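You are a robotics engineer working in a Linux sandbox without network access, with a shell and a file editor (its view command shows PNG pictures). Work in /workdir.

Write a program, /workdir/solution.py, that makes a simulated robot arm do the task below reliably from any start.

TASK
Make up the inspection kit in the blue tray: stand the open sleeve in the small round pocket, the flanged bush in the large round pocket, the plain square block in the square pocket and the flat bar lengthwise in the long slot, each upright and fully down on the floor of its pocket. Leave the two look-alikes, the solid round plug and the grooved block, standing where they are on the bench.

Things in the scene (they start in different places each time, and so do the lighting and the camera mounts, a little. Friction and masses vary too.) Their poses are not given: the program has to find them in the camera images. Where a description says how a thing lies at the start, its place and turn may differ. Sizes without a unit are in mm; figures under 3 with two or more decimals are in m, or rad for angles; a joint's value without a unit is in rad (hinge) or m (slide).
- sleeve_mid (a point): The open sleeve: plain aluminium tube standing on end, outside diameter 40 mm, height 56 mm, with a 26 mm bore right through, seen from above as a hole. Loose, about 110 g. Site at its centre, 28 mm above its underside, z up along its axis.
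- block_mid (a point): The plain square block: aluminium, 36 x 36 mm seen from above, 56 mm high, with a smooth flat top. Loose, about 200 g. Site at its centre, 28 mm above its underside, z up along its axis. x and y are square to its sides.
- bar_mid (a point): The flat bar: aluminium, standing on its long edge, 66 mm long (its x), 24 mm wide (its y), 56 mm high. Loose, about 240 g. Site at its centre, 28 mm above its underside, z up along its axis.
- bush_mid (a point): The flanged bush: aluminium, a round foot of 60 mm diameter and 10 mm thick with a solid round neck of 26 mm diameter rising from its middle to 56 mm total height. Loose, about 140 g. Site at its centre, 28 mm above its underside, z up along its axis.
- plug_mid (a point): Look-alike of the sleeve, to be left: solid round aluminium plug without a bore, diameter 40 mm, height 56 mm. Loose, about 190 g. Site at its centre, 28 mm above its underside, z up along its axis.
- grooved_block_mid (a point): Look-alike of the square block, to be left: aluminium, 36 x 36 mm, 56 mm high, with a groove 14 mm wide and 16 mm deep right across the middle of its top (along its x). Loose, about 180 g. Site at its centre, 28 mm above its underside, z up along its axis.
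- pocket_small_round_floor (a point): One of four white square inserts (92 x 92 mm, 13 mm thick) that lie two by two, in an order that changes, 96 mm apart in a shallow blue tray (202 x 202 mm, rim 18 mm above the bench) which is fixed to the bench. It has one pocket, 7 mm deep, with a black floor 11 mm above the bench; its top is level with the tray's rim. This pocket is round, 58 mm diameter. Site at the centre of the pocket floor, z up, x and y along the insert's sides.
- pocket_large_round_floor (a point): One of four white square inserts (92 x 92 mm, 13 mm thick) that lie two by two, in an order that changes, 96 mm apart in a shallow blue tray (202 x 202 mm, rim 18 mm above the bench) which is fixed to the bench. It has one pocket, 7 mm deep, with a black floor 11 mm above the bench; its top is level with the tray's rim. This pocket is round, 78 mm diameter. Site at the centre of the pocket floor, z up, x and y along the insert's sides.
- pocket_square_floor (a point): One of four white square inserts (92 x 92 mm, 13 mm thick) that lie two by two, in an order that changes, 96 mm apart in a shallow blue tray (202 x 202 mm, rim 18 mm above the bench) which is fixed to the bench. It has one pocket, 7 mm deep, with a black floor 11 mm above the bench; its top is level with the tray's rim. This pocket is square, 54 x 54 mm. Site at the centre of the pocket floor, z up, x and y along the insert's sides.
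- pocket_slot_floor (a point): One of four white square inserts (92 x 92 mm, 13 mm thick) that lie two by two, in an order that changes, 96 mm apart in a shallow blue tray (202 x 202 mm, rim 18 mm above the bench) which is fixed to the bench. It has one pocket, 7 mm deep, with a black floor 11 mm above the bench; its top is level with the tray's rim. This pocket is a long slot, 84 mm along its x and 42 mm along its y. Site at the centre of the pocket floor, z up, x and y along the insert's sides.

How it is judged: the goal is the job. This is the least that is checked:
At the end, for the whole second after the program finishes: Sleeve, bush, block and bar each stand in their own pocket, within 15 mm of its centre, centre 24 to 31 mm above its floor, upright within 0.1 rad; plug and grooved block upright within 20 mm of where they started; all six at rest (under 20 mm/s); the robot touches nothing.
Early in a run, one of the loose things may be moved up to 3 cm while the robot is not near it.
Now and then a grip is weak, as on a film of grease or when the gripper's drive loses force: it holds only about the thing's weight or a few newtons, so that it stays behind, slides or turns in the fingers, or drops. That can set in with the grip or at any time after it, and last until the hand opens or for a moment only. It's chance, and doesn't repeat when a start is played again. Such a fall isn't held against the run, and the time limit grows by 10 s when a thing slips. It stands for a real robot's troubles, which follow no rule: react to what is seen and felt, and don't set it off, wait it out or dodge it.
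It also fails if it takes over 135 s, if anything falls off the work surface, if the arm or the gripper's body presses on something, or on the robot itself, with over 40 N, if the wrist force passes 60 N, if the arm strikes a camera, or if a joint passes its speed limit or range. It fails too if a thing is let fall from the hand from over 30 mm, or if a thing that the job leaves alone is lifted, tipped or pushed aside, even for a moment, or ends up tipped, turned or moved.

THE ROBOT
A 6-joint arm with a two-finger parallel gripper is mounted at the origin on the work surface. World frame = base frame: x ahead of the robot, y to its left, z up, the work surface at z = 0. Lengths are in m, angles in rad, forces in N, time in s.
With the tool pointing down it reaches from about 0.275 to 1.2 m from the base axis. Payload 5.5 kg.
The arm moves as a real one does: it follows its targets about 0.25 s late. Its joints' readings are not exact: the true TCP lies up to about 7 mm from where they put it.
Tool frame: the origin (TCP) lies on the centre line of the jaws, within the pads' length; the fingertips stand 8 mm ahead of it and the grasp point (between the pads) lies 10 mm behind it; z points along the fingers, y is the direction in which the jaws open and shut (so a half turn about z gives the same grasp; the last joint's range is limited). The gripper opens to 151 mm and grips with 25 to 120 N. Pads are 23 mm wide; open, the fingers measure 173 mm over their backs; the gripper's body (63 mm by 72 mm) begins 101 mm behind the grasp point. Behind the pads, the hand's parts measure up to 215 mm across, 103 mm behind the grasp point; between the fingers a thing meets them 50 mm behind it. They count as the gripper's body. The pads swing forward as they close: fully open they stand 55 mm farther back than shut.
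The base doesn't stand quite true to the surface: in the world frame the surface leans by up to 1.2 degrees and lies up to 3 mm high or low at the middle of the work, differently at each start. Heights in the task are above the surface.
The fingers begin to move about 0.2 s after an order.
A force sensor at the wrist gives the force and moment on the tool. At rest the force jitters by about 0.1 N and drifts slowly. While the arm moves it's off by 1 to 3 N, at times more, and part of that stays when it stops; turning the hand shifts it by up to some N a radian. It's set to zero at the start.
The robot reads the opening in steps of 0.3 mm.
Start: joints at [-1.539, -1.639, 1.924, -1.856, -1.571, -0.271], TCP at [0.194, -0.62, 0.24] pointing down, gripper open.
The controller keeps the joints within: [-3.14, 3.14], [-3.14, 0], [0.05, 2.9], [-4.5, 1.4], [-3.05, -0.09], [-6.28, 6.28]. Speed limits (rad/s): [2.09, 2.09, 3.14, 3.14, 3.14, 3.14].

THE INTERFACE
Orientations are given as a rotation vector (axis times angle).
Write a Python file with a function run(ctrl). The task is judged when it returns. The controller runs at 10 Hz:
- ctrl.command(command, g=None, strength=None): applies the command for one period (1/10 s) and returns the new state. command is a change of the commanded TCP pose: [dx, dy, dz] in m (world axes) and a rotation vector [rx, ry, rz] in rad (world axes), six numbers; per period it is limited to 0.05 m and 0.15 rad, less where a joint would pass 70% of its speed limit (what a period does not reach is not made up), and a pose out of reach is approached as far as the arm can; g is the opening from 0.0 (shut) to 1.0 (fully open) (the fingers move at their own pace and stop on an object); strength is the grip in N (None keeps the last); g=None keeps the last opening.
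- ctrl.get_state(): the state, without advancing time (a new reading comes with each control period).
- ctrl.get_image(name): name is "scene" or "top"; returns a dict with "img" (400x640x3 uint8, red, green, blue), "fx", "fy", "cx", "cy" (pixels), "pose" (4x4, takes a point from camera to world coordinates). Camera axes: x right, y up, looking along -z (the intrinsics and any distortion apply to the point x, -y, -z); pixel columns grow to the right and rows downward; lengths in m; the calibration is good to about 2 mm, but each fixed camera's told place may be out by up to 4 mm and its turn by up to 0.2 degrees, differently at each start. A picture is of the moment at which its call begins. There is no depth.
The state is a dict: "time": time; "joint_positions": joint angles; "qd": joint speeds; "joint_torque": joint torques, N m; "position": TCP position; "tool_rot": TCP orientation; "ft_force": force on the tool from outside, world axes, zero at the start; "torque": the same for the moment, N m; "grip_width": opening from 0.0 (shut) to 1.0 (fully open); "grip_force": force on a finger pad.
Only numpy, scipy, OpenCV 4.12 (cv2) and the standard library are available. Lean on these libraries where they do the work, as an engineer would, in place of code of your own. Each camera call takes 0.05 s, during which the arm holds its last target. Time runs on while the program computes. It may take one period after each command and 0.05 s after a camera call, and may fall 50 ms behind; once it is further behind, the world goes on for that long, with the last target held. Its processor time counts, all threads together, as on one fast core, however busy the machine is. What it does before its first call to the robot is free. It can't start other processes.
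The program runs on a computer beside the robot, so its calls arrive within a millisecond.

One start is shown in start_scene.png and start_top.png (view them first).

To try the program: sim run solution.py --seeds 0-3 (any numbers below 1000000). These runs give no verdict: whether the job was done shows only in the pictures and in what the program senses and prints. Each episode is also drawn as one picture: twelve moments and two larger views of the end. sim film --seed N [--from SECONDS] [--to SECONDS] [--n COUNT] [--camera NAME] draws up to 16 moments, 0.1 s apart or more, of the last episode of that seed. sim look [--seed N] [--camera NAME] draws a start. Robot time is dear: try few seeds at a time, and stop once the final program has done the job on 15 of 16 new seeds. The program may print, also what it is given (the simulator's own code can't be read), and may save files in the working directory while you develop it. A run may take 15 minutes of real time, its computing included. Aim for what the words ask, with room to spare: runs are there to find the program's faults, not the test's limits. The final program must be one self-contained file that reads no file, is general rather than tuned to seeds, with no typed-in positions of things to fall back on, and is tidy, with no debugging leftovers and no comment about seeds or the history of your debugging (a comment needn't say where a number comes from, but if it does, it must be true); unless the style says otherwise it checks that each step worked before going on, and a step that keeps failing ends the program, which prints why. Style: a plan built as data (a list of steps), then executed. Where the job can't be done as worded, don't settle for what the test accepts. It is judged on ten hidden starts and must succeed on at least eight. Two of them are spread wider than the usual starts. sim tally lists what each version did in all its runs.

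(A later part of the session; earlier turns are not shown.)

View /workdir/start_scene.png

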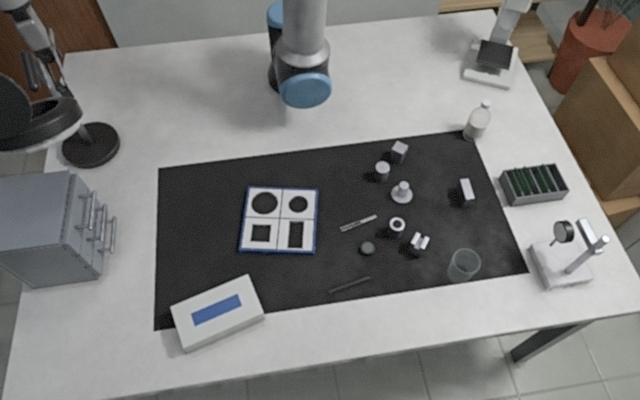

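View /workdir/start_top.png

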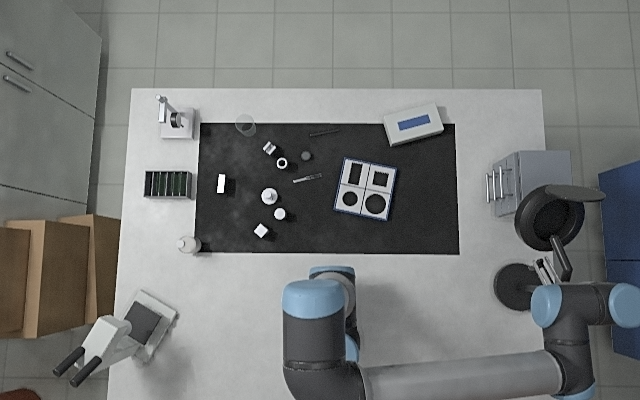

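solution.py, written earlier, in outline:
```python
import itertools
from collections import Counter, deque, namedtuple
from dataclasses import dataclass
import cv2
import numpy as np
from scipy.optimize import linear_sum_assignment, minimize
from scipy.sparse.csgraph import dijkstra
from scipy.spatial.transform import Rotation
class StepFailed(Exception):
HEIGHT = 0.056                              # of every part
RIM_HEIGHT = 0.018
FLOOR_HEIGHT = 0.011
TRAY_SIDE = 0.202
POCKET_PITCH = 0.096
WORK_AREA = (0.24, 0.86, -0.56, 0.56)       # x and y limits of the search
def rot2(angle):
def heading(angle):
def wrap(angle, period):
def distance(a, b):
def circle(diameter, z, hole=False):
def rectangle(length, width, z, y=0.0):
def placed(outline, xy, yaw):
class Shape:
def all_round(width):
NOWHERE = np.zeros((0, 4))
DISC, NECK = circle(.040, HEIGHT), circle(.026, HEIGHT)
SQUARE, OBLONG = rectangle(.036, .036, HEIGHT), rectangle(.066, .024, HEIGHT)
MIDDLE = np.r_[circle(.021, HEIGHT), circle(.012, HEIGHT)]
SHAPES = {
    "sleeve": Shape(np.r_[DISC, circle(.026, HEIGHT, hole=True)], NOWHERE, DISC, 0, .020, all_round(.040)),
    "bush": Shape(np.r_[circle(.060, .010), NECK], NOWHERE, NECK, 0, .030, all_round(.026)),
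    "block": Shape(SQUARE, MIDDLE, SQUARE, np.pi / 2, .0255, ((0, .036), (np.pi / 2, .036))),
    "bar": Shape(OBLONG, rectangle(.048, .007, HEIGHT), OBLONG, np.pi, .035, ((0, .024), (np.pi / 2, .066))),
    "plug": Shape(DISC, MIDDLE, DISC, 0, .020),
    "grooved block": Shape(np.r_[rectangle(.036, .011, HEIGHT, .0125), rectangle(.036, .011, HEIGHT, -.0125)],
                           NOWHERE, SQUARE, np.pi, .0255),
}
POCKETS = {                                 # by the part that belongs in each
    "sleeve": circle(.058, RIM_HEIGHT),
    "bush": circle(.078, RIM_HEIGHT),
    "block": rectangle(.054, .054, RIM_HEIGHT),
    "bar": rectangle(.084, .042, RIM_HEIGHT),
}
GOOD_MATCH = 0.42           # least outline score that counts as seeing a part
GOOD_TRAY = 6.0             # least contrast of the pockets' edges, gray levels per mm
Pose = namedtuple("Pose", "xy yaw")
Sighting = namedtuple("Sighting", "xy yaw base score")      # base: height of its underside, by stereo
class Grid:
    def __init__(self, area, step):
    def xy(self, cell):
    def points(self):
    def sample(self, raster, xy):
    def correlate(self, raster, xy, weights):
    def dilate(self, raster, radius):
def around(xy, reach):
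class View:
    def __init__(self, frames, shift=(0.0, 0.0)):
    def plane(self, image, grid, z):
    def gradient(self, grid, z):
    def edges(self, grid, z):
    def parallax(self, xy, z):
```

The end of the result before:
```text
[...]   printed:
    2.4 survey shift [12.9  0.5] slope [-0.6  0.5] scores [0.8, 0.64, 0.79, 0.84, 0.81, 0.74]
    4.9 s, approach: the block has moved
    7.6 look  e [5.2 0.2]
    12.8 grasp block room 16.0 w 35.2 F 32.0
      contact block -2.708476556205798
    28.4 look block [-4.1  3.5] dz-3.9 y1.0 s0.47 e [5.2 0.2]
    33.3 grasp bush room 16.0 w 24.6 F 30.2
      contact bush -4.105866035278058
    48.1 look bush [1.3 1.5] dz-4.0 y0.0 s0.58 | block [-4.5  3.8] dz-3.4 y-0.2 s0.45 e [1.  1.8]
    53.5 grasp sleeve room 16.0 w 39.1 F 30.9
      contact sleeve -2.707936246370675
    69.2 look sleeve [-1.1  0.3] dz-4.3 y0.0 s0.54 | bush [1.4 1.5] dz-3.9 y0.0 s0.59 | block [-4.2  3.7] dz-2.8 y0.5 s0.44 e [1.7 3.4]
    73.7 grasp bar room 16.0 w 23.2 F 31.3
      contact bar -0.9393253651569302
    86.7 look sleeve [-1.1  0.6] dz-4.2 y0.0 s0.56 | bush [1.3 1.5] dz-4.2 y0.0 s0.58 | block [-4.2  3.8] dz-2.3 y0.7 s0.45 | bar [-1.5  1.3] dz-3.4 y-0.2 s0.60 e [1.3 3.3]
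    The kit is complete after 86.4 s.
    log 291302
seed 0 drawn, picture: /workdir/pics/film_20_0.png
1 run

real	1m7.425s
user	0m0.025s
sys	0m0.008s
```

View /workdir/pics/film_20_0.png

```bash
cd /workdir; cat > lg.py <<'E'
import pickle,sys,numpy as np
np.set_printoptions(precision=2,suppress=True,linewidth=200)
d=pickle.load(open('logs/%s.pkl'%sys.argv[1],'rb'));a,b=map(float,sys.argv[2:4])
print([(round(t,1),n,*x) for t,n,x in d['ev']])
for c,g,s in d['log']:
    if a<=s['time']<=b: print('%.1f'%s['time'],c[:3]*1e3,s['position']*1e3,s['ft_force'],s['torque'],'%.1f %.1f'%(s['grip_width']*151,s['grip_force']))
E
python3 lg.py 291302 10.5 15; python3 lg.py 291302 23.5 26|tail -n +2
cat > fin.py <<'E'
import pickle,sys,cv2,numpy as np
from solution import *
rows=[]
for k in sys.argv[1:]:
    d=pickle.load(open('logs/%s.pkl'%k,'rb'));im=[i for t,n,i in d['im']]
    v=[View(im[0:2]),View(im[2:4])];tr,pk,sh=find_tray(v)
    v=[View(im[-4:-2]),View(im[-2:],sh)]
    g=Grid(around(tr.xy,.15),.0005);row=[]
    for w in v:
        a=np.clip(w.plane(w.rgb,g,.067),0,255).astype('uint8')[:600,:600].copy();row.append(a.copy())
        for n in pk:
            p=measure(v,SHAPES[n],pk[n],.011)
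            for q in placed(SHAPES[n].edges,p.xy,p.yaw):
                cv2.circle(a,np.rint((q[:2]+w.parallax(p.xy,.056)*(.067-q[2]-p.base)-g.origin)/g.step).astype(int)[::-1].tolist(),1,(255,0,0),-1)
        row[-1]=a
    rows.append(np.hstack(row))
cv2.imwrite('z.png',np.vstack(rows)[...,::-1])
E
python3 fin.py 291302
```

View /workdir/z.png

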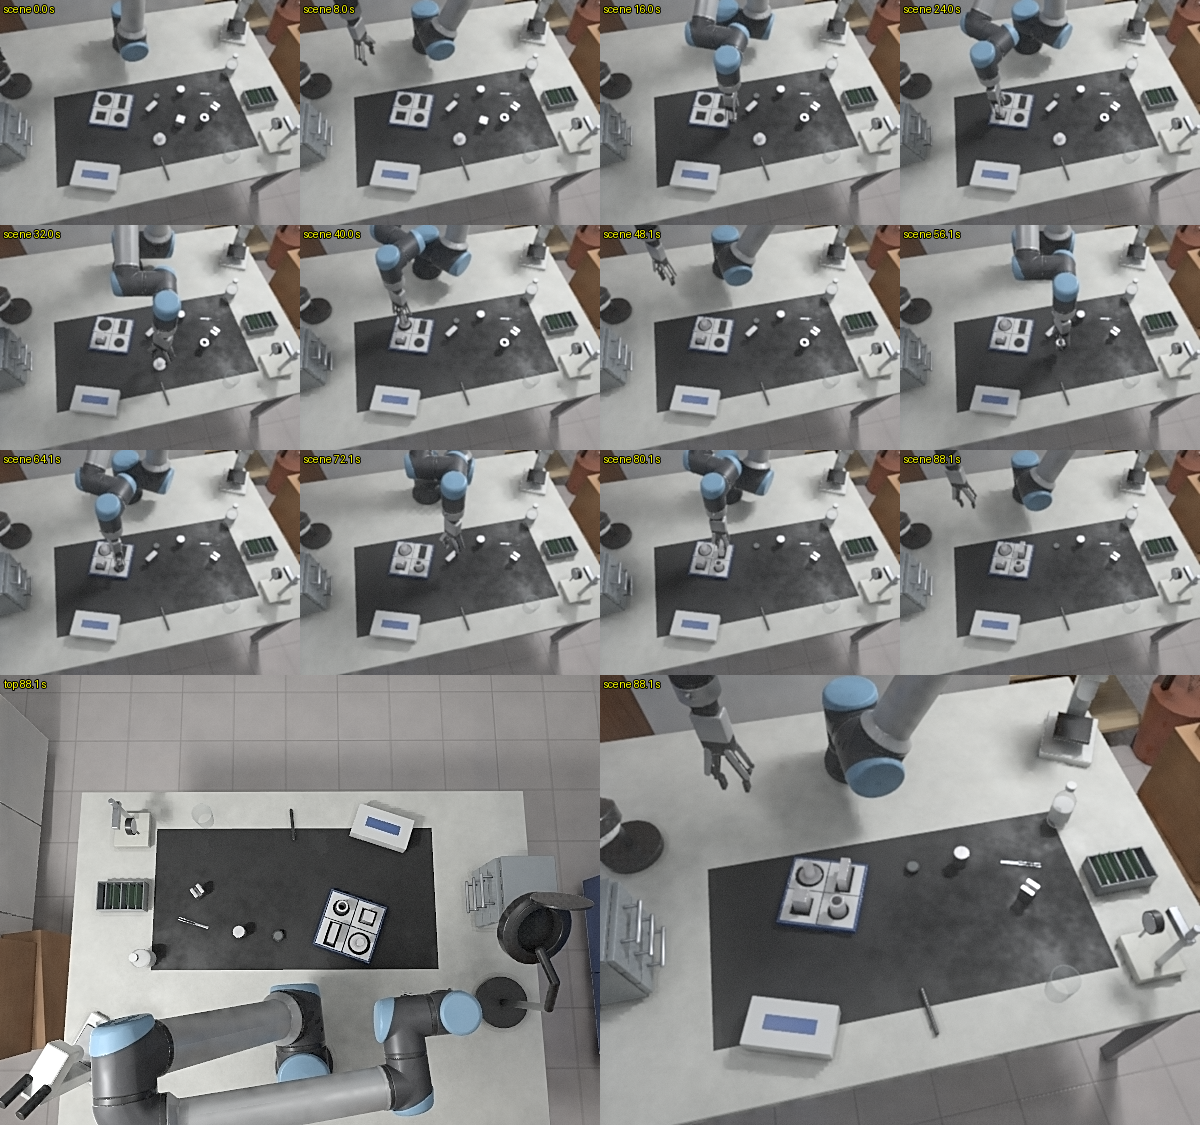

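```text
[(0.0, 'withdraw'), (1.1, 'survey'), (1.1, 'approach', 'block'), (4.9, 'let_go'), (4.9, 'withdraw'), (7.3, 'look'), (7.3, 'approach', 'block'), (10.2, 'grasp', 'block'), (12.8, 'carry', 'block'), (17.4, 'seat', 'block'), (25.6, 'release', 'block'), (26.1, 'withdraw'), (28.1, 'look'), (28.1, 'approach', 'bush'), (30.8, 'grasp', 'bush'), (33.3, 'carry', 'bush'), (37.1, 'seat', 'bush'), (45.5, 'release', 'bush'), (46.1, 'withdraw'), (47.8, 'look'), (47.8, 'approach', 'sleeve'), (51.0, 'grasp', 'sleeve'), (53.5, 'carry', 'sleeve'), (58.2, 'seat', 'sleeve'), (66.2, 'release', 'sleeve'), (66.8, 'withdraw'), (68.9, 'look'), (68.9, 'approach', 'bar'), (71.1, 'grasp', 'bar'), (73.7, 'carry', 'bar'), (76.3, 'seat', 'bar'), (83.9, 'release', 'bar'), (84.5, 'withdraw'), (86.4, 'look')]
10.6 [  0.     0.   -10.48] [620.16 181.72 185.36] [ 0.42 -0.18  0.92] [ 0.03 -0.02 -0.01] 67.9 0.0
10.7 [  0.     0.   -13.98] [620.26 181.98 179.13] [ 0.82 -0.9   1.33] [ 0.01 -0.03 -0.  ] 67.9 0.0
10.8 [  0.     0.   -13.98] [620.34 182.12 169.79] [-0.07 -1.17  1.36] [ 0.02 -0.02 -0.  ] 67.9 0.0
10.8 [  0.     0.   -13.98] [620.31 182.18 158.14] [-0.43 -0.95 -0.45] [ 0.03 -0.02  0.  ] 67.9 0.0
10.9 [  0.     0.   -13.98] [620.43 182.2  145.38] [ 1.33 -0.86 -0.26] [ 0.02 -0.04  0.01] 67.9 0.0
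11.1 [  0.     0.   -13.98] [620.45 182.2  131.93] [1.71 0.13 0.21] [ 0.02 -0.02 -0.  ] 67.9 0.0
11.2 [  0.     0.   -13.98] [620.47 182.22 118.21] [-0.73 -0.02 -0.54] [ 0.02 -0.02  0.01] 67.9 0.0
11.2 [  0.     0.   -13.98] [620.48 182.21 104.33] [0.11 0.36 0.38] [ 0.02 -0.02 -0.  ] 67.9 0.0
11.3 [  0.     0.   -13.98] [620.47 182.21  90.35] [-0.62 -0.28  0.26] [ 0.03 -0.01 -0.  ] 67.9 0.0
11.4 [  0.     0.   -10.48] [620.44 182.22  76.54] [ 0.26 -0.92 -1.64] [ 0.01 -0.03 -0.  ] 67.9 0.0
11.6 [ 0.    0.   -6.99] [620.44 182.2   63.93] [-0.04 -0.16 -0.6 ] [ 0.02 -0.03 -0.  ] 67.9 0.0
11.7 [ 0.    0.   -3.49] [620.2  182.2   53.24] [ 0.59 -0.36  0.46] [ 0.01 -0.04  0.01] 67.9 0.0
11.8 [0. 0. 0.] [620.02 182.19  45.46] [ 0.51 -1.19 -0.41] [ 0.01 -0.03  0.01] 67.9 0.0
11.8 [0. 0. 0.] [619.94 182.19  40.83] [ 0.07 -0.62 -0.26] [ 0.01 -0.04 -0.  ] 67.9 0.0
11.9 [0. 0. 0.] [619.95 182.2   38.46] [ 1.23 -0.34 -0.61] [ 0.03 -0.04  0.01] 67.9 0.0
12.1 [0. 0. 0.] [619.96 182.22  37.28] [ 0.33 -0.15 -0.67] [ 0.02 -0.03  0.  ] 67.9 0.0
12.2 [0. 0. 0.] [619.99 182.22  36.75] [ 0.68 -0.23 -0.26] [ 0.02 -0.03  0.01] 67.9 0.0
12.2 [0. 0. 0.] [619.99 182.22  36.48] [ 0.44  0.04 -0.22] [ 0.02 -0.03  0.  ] 67.9 0.0
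12.3 [0. 0. 0.] [620.   182.23  36.37] [ 0.44  0.01 -0.42] [ 0.03 -0.04  0.01] 53.6 0.0
12.4 [0. 0. 0.] [620.15 182.16  36.42] [ 0.45 -0.12  0.12] [ 0.01 -0.07  0.  ] 37.7 0.0
12.6 [0. 0. 0.] [620.3  182.2   36.55] [ 0.67 -0.09  3.81] [ 0.01 -0.03  0.01] 35.2 32.0
12.7 [0. 0. 0.] [620.33 182.2   36.56] [ 0.65 -0.08  3.48] [0.01 0.04 0.01] 35.2 32.0
12.8 [0. 0. 0.] [620.31 182.2   36.56] [ 0.47 -0.13  3.58] [0.01 0.06 0.  ] 35.2 32.0
12.8 [0.  0.  2.3] [620.28 182.19  36.6 ] [ 1.12 -0.03  0.54] [ 0.02 -0.25  0.01] 35.2 31.7
12.9 [0.  0.  4.6] [619.8  182.19  37.01] [ 0.4  -0.46 -2.18] [ 0.03 -0.03  0.  ] 35.2 31.4
13.1 [0.  0.  6.9] [619.73 182.2   39.17] [ 0.59 -0.5  -2.3 ] [ 0.03 -0.05 -0.  ] 35.2 31.4
13.2 [0.  0.  9.2] [619.71 182.2   43.24] [ 0.82 -0.44 -2.67] [ 0.03 -0.04  0.  ] 35.2 31.4
13.2 [0.  0.  9.2] [619.77 182.19  49.37] [ 0.12 -0.06 -2.74] [ 0.02 -0.02 -0.  ] 35.2 31.4
13.3 [0.  0.  6.9] [619.89 182.21  56.9 ] [ 0.7  -0.2  -1.83] [ 0.03 -0.03 -0.  ] 35.2 31.4
13.4 [0.  0.  4.6] [619.99 182.21  64.56] [-0.25  0.95 -0.93] [ 0.04 -0.02 -0.  ] 35.2 31.4
13.6 [0.  0.  2.3] [620.02 182.22  71.16] [-0.05  0.62 -1.86] [ 0.04 -0.03 -0.01] 35.2 31.4
13.7 [0. 0. 0.] [620.04 182.21  76.11] [-0.17 -0.55 -2.28] [ 0.01 -0.03 -0.  ] 35.2 31.4
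13.8 [-0.41 -4.4  -0.03] [619.99 182.    79.11] [ 0.42  0.34 -1.85] [ 0.1  -0.05  0.01] 35.2 31.4
13.8 [-0.82 -8.8  -0.06] [619.79 180.5   80.67] [-0.03  0.64 -1.62] [ 0.15 -0.04  0.  ] 35.2 31.4
13.9 [ -1.22 -13.21  -0.09] [619.39 176.17  81.4 ] [-1.1   0.69 -1.56] [ 0.18 -0.02 -0.01] 35.2 31.4
14.1 [ -1.63 -17.61  -0.12] [618.68 168.29  81.72] [-0.17  1.6  -2.01] [ 0.21 -0.05 -0.  ] 35.2 31.4
14.2 [ -1.63 -17.61  -0.12] [617.68 156.51  81.8 ] [ 0.    2.11 -2.14] [ 0.15 -0.04 -0.  ] 35.2 31.4
14.2 [ -1.63 -17.61  -0.12] [616.46 141.96  81.79] [ 0.7   0.07 -2.43] [ 0.1  -0.05  0.01] 35.2 31.4
14.3 [ -1.63 -17.61  -0.12] [615.08 125.85  81.72] [ 0.62  0.43 -2.29] [ 0.07 -0.05  0.  ] 35.2 31.4
14.4 [ -1.63 -17.61  -0.12] [613.56 108.95  81.62] [ 0.11  0.52 -2.77] [ 0.05 -0.03 -0.01] 35.2 31.4
14.6 [ -1.63 -17.61  -0.12] [612.02  91.67  81.51] [ 0.71  0.06 -2.46] [ 0.02 -0.02 -0.01] 35.2 31.4
14.7 [ -1.63 -17.61  -0.12] [610.41  74.24  81.39] [-0.21 -0.41 -1.79] [ 0.05 -0.04 -0.  ] 35.2 31.4
14.8 [ -1.63 -17.61  -0.12] [608.81  56.73  81.27] [ 0.09 -0.4  -1.91] [ 0.02 -0.03  0.01] 35.2 31.4
14.8 [ -1.22 -13.21  -0.09] [607.2   39.3   81.15] [-0.65 -0.07 -2.99] [-0.03 -0.03 -0.  ] 35.2 31.4
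14.9 [-0.82 -8.8  -0.06] [605.65  23.3   81.01] [-0.48 -0.94 -2.24] [-0.09 -0.03  0.01] 35.2 31.4
23.6 [ 0.    0.   -0.49] [ 486.23 -219.46   51.3 ] [ 0.3   0.19 -1.81] [ 0.02 -0.03 -0.  ] 35.2 31.4
23.6 [ 0.    0.   -0.49] [ 486.23 -219.47   50.8 ] [-0.1  -0.32 -1.98] [ 0.   -0.02 -0.  ] 35.2 31.4
23.8 [ 0.    0.   -0.49] [ 486.22 -219.45   50.3 ] [-0.19 -0.04 -1.89] [ 0.01 -0.02  0.  ] 35.2 31.4
23.9 [ 0.    0.   -0.49] [ 486.22 -219.45   49.8 ] [ 0.25  0.   -1.94] [ 0.01 -0.01 -0.01] 35.2 31.4
23.9 [ 0.    0.   -0.49] [ 486.22 -219.46   49.31] [ 0.42 -0.13 -2.17] [ 0.02 -0.02  0.01] 35.2 31.4
24.1 [ 0.    0.   -0.49] [ 486.22 -219.46   48.81] [ 0.07  0.14 -2.43] [ 0.01 -0.03  0.  ] 35.2 31.4
24.1 [ 0.    0.   -0.49] [ 486.22 -219.45   48.33] [ 0.24 -0.   -2.04] [ 0.02 -0.03 -0.  ] 35.2 31.4
24.2 [ 0.    0.   -0.49] [ 486.22 -219.44   47.83] [ 0.65 -0.06 -2.  ] [ 0.01 -0.03 -0.  ] 35.2 31.4
24.4 [ 0.    0.   -0.49] [ 486.23 -219.46   47.34] [ 0.43 -0.3  -1.84] [ 0.   -0.04  0.01] 35.2 31.4
24.4 [ 0.    0.   -0.49] [ 486.24 -219.46   46.85] [ 0.1  -0.52 -1.87] [ 0.   -0.03  0.  ] 35.2 31.4
24.6 [ 0.    0.   -0.49] [ 486.22 -219.46   46.35] [ 0.27 -0.15 -1.93] [ 0.01 -0.03 -0.  ] 35.2 31.4
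24.6 [ 0.    0.   -0.49] [ 486.23 -219.44   45.85] [-0.15  0.11 -1.72] [ 0.01 -0.02  0.  ] 35.2 31.4
24.8 [ 0.    0.   -0.49] [ 486.21 -219.44   45.34] [-0.39  0.01 -1.91] [ 0.02 -0.01 -0.  ] 35.2 31.4
24.9 [ 0.    0.   -0.49] [ 486.22 -219.46   44.87] [-0.03  0.08 -1.99] [ 0.02 -0.01 -0.01] 35.2 31.4
24.9 [ 0.    0.   -0.49] [ 486.23 -219.47   44.38] [-0.04  0.1  -2.01] [ 0.01 -0.02  0.  ] 35.2 31.4
25.1 [ 0.    0.   -0.49] [ 486.22 -219.46   43.88] [ 0.09 -0.06 -2.01] [ 0.01 -0.01 -0.  ] 35.2 31.4
25.1 [ 0.    0.   -0.49] [ 486.22 -219.45   43.38] [-0.04 -0.11 -2.04] [ 0.02 -0.01 -0.  ] 35.2 31.4
25.2 [ 0.    0.   -0.49] [ 486.22 -219.45   42.88] [ 0.06 -0.2  -1.17] [0.1  0.02 0.  ] 35.2 31.5
25.4 [ 0.    0.   -0.49] [ 486.49 -219.7    42.73] [-2.05  1.8   8.05] [ 0.6   0.61 -0.02] 35.2 32.6
25.4 [ 0.14 -0.13  3.38] [ 486.74 -219.93   42.69] [-1.68  1.96  9.9 ] [ 0.65  0.74 -0.02] 35.2 33.0
25.6 [ 0.   0.  -1.6] [ 486.47 -219.7    42.9 ] [ 0.11 -0.13 -1.94] [ 0.02 -0.02 -0.  ] 35.2 31.4
25.6 [0. 0. 0.] [ 486.36 -219.57   43.04] [ 0.15  0.01 -1.84] [ 0.01 -0.02 -0.  ] 35.2 31.3
25.8 [0. 0. 0.] [ 486.36 -219.58   43.05] [ 0.12 -0.11 -1.75] [ 0.01 -0.03  0.  ] 35.2 31.3
25.9 [0. 0. 0.] [ 486.49 -219.69   43.15] [ 0.11 -0.14  0.27] [ 0.01 -0.01 -0.01] 49.7 0.0
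25.9 [0. 0. 0.] [ 486.49 -219.7    43.14] [0.12 0.01 0.16] [ 0.01 -0.02  0.  ] 61.7 0.0
```

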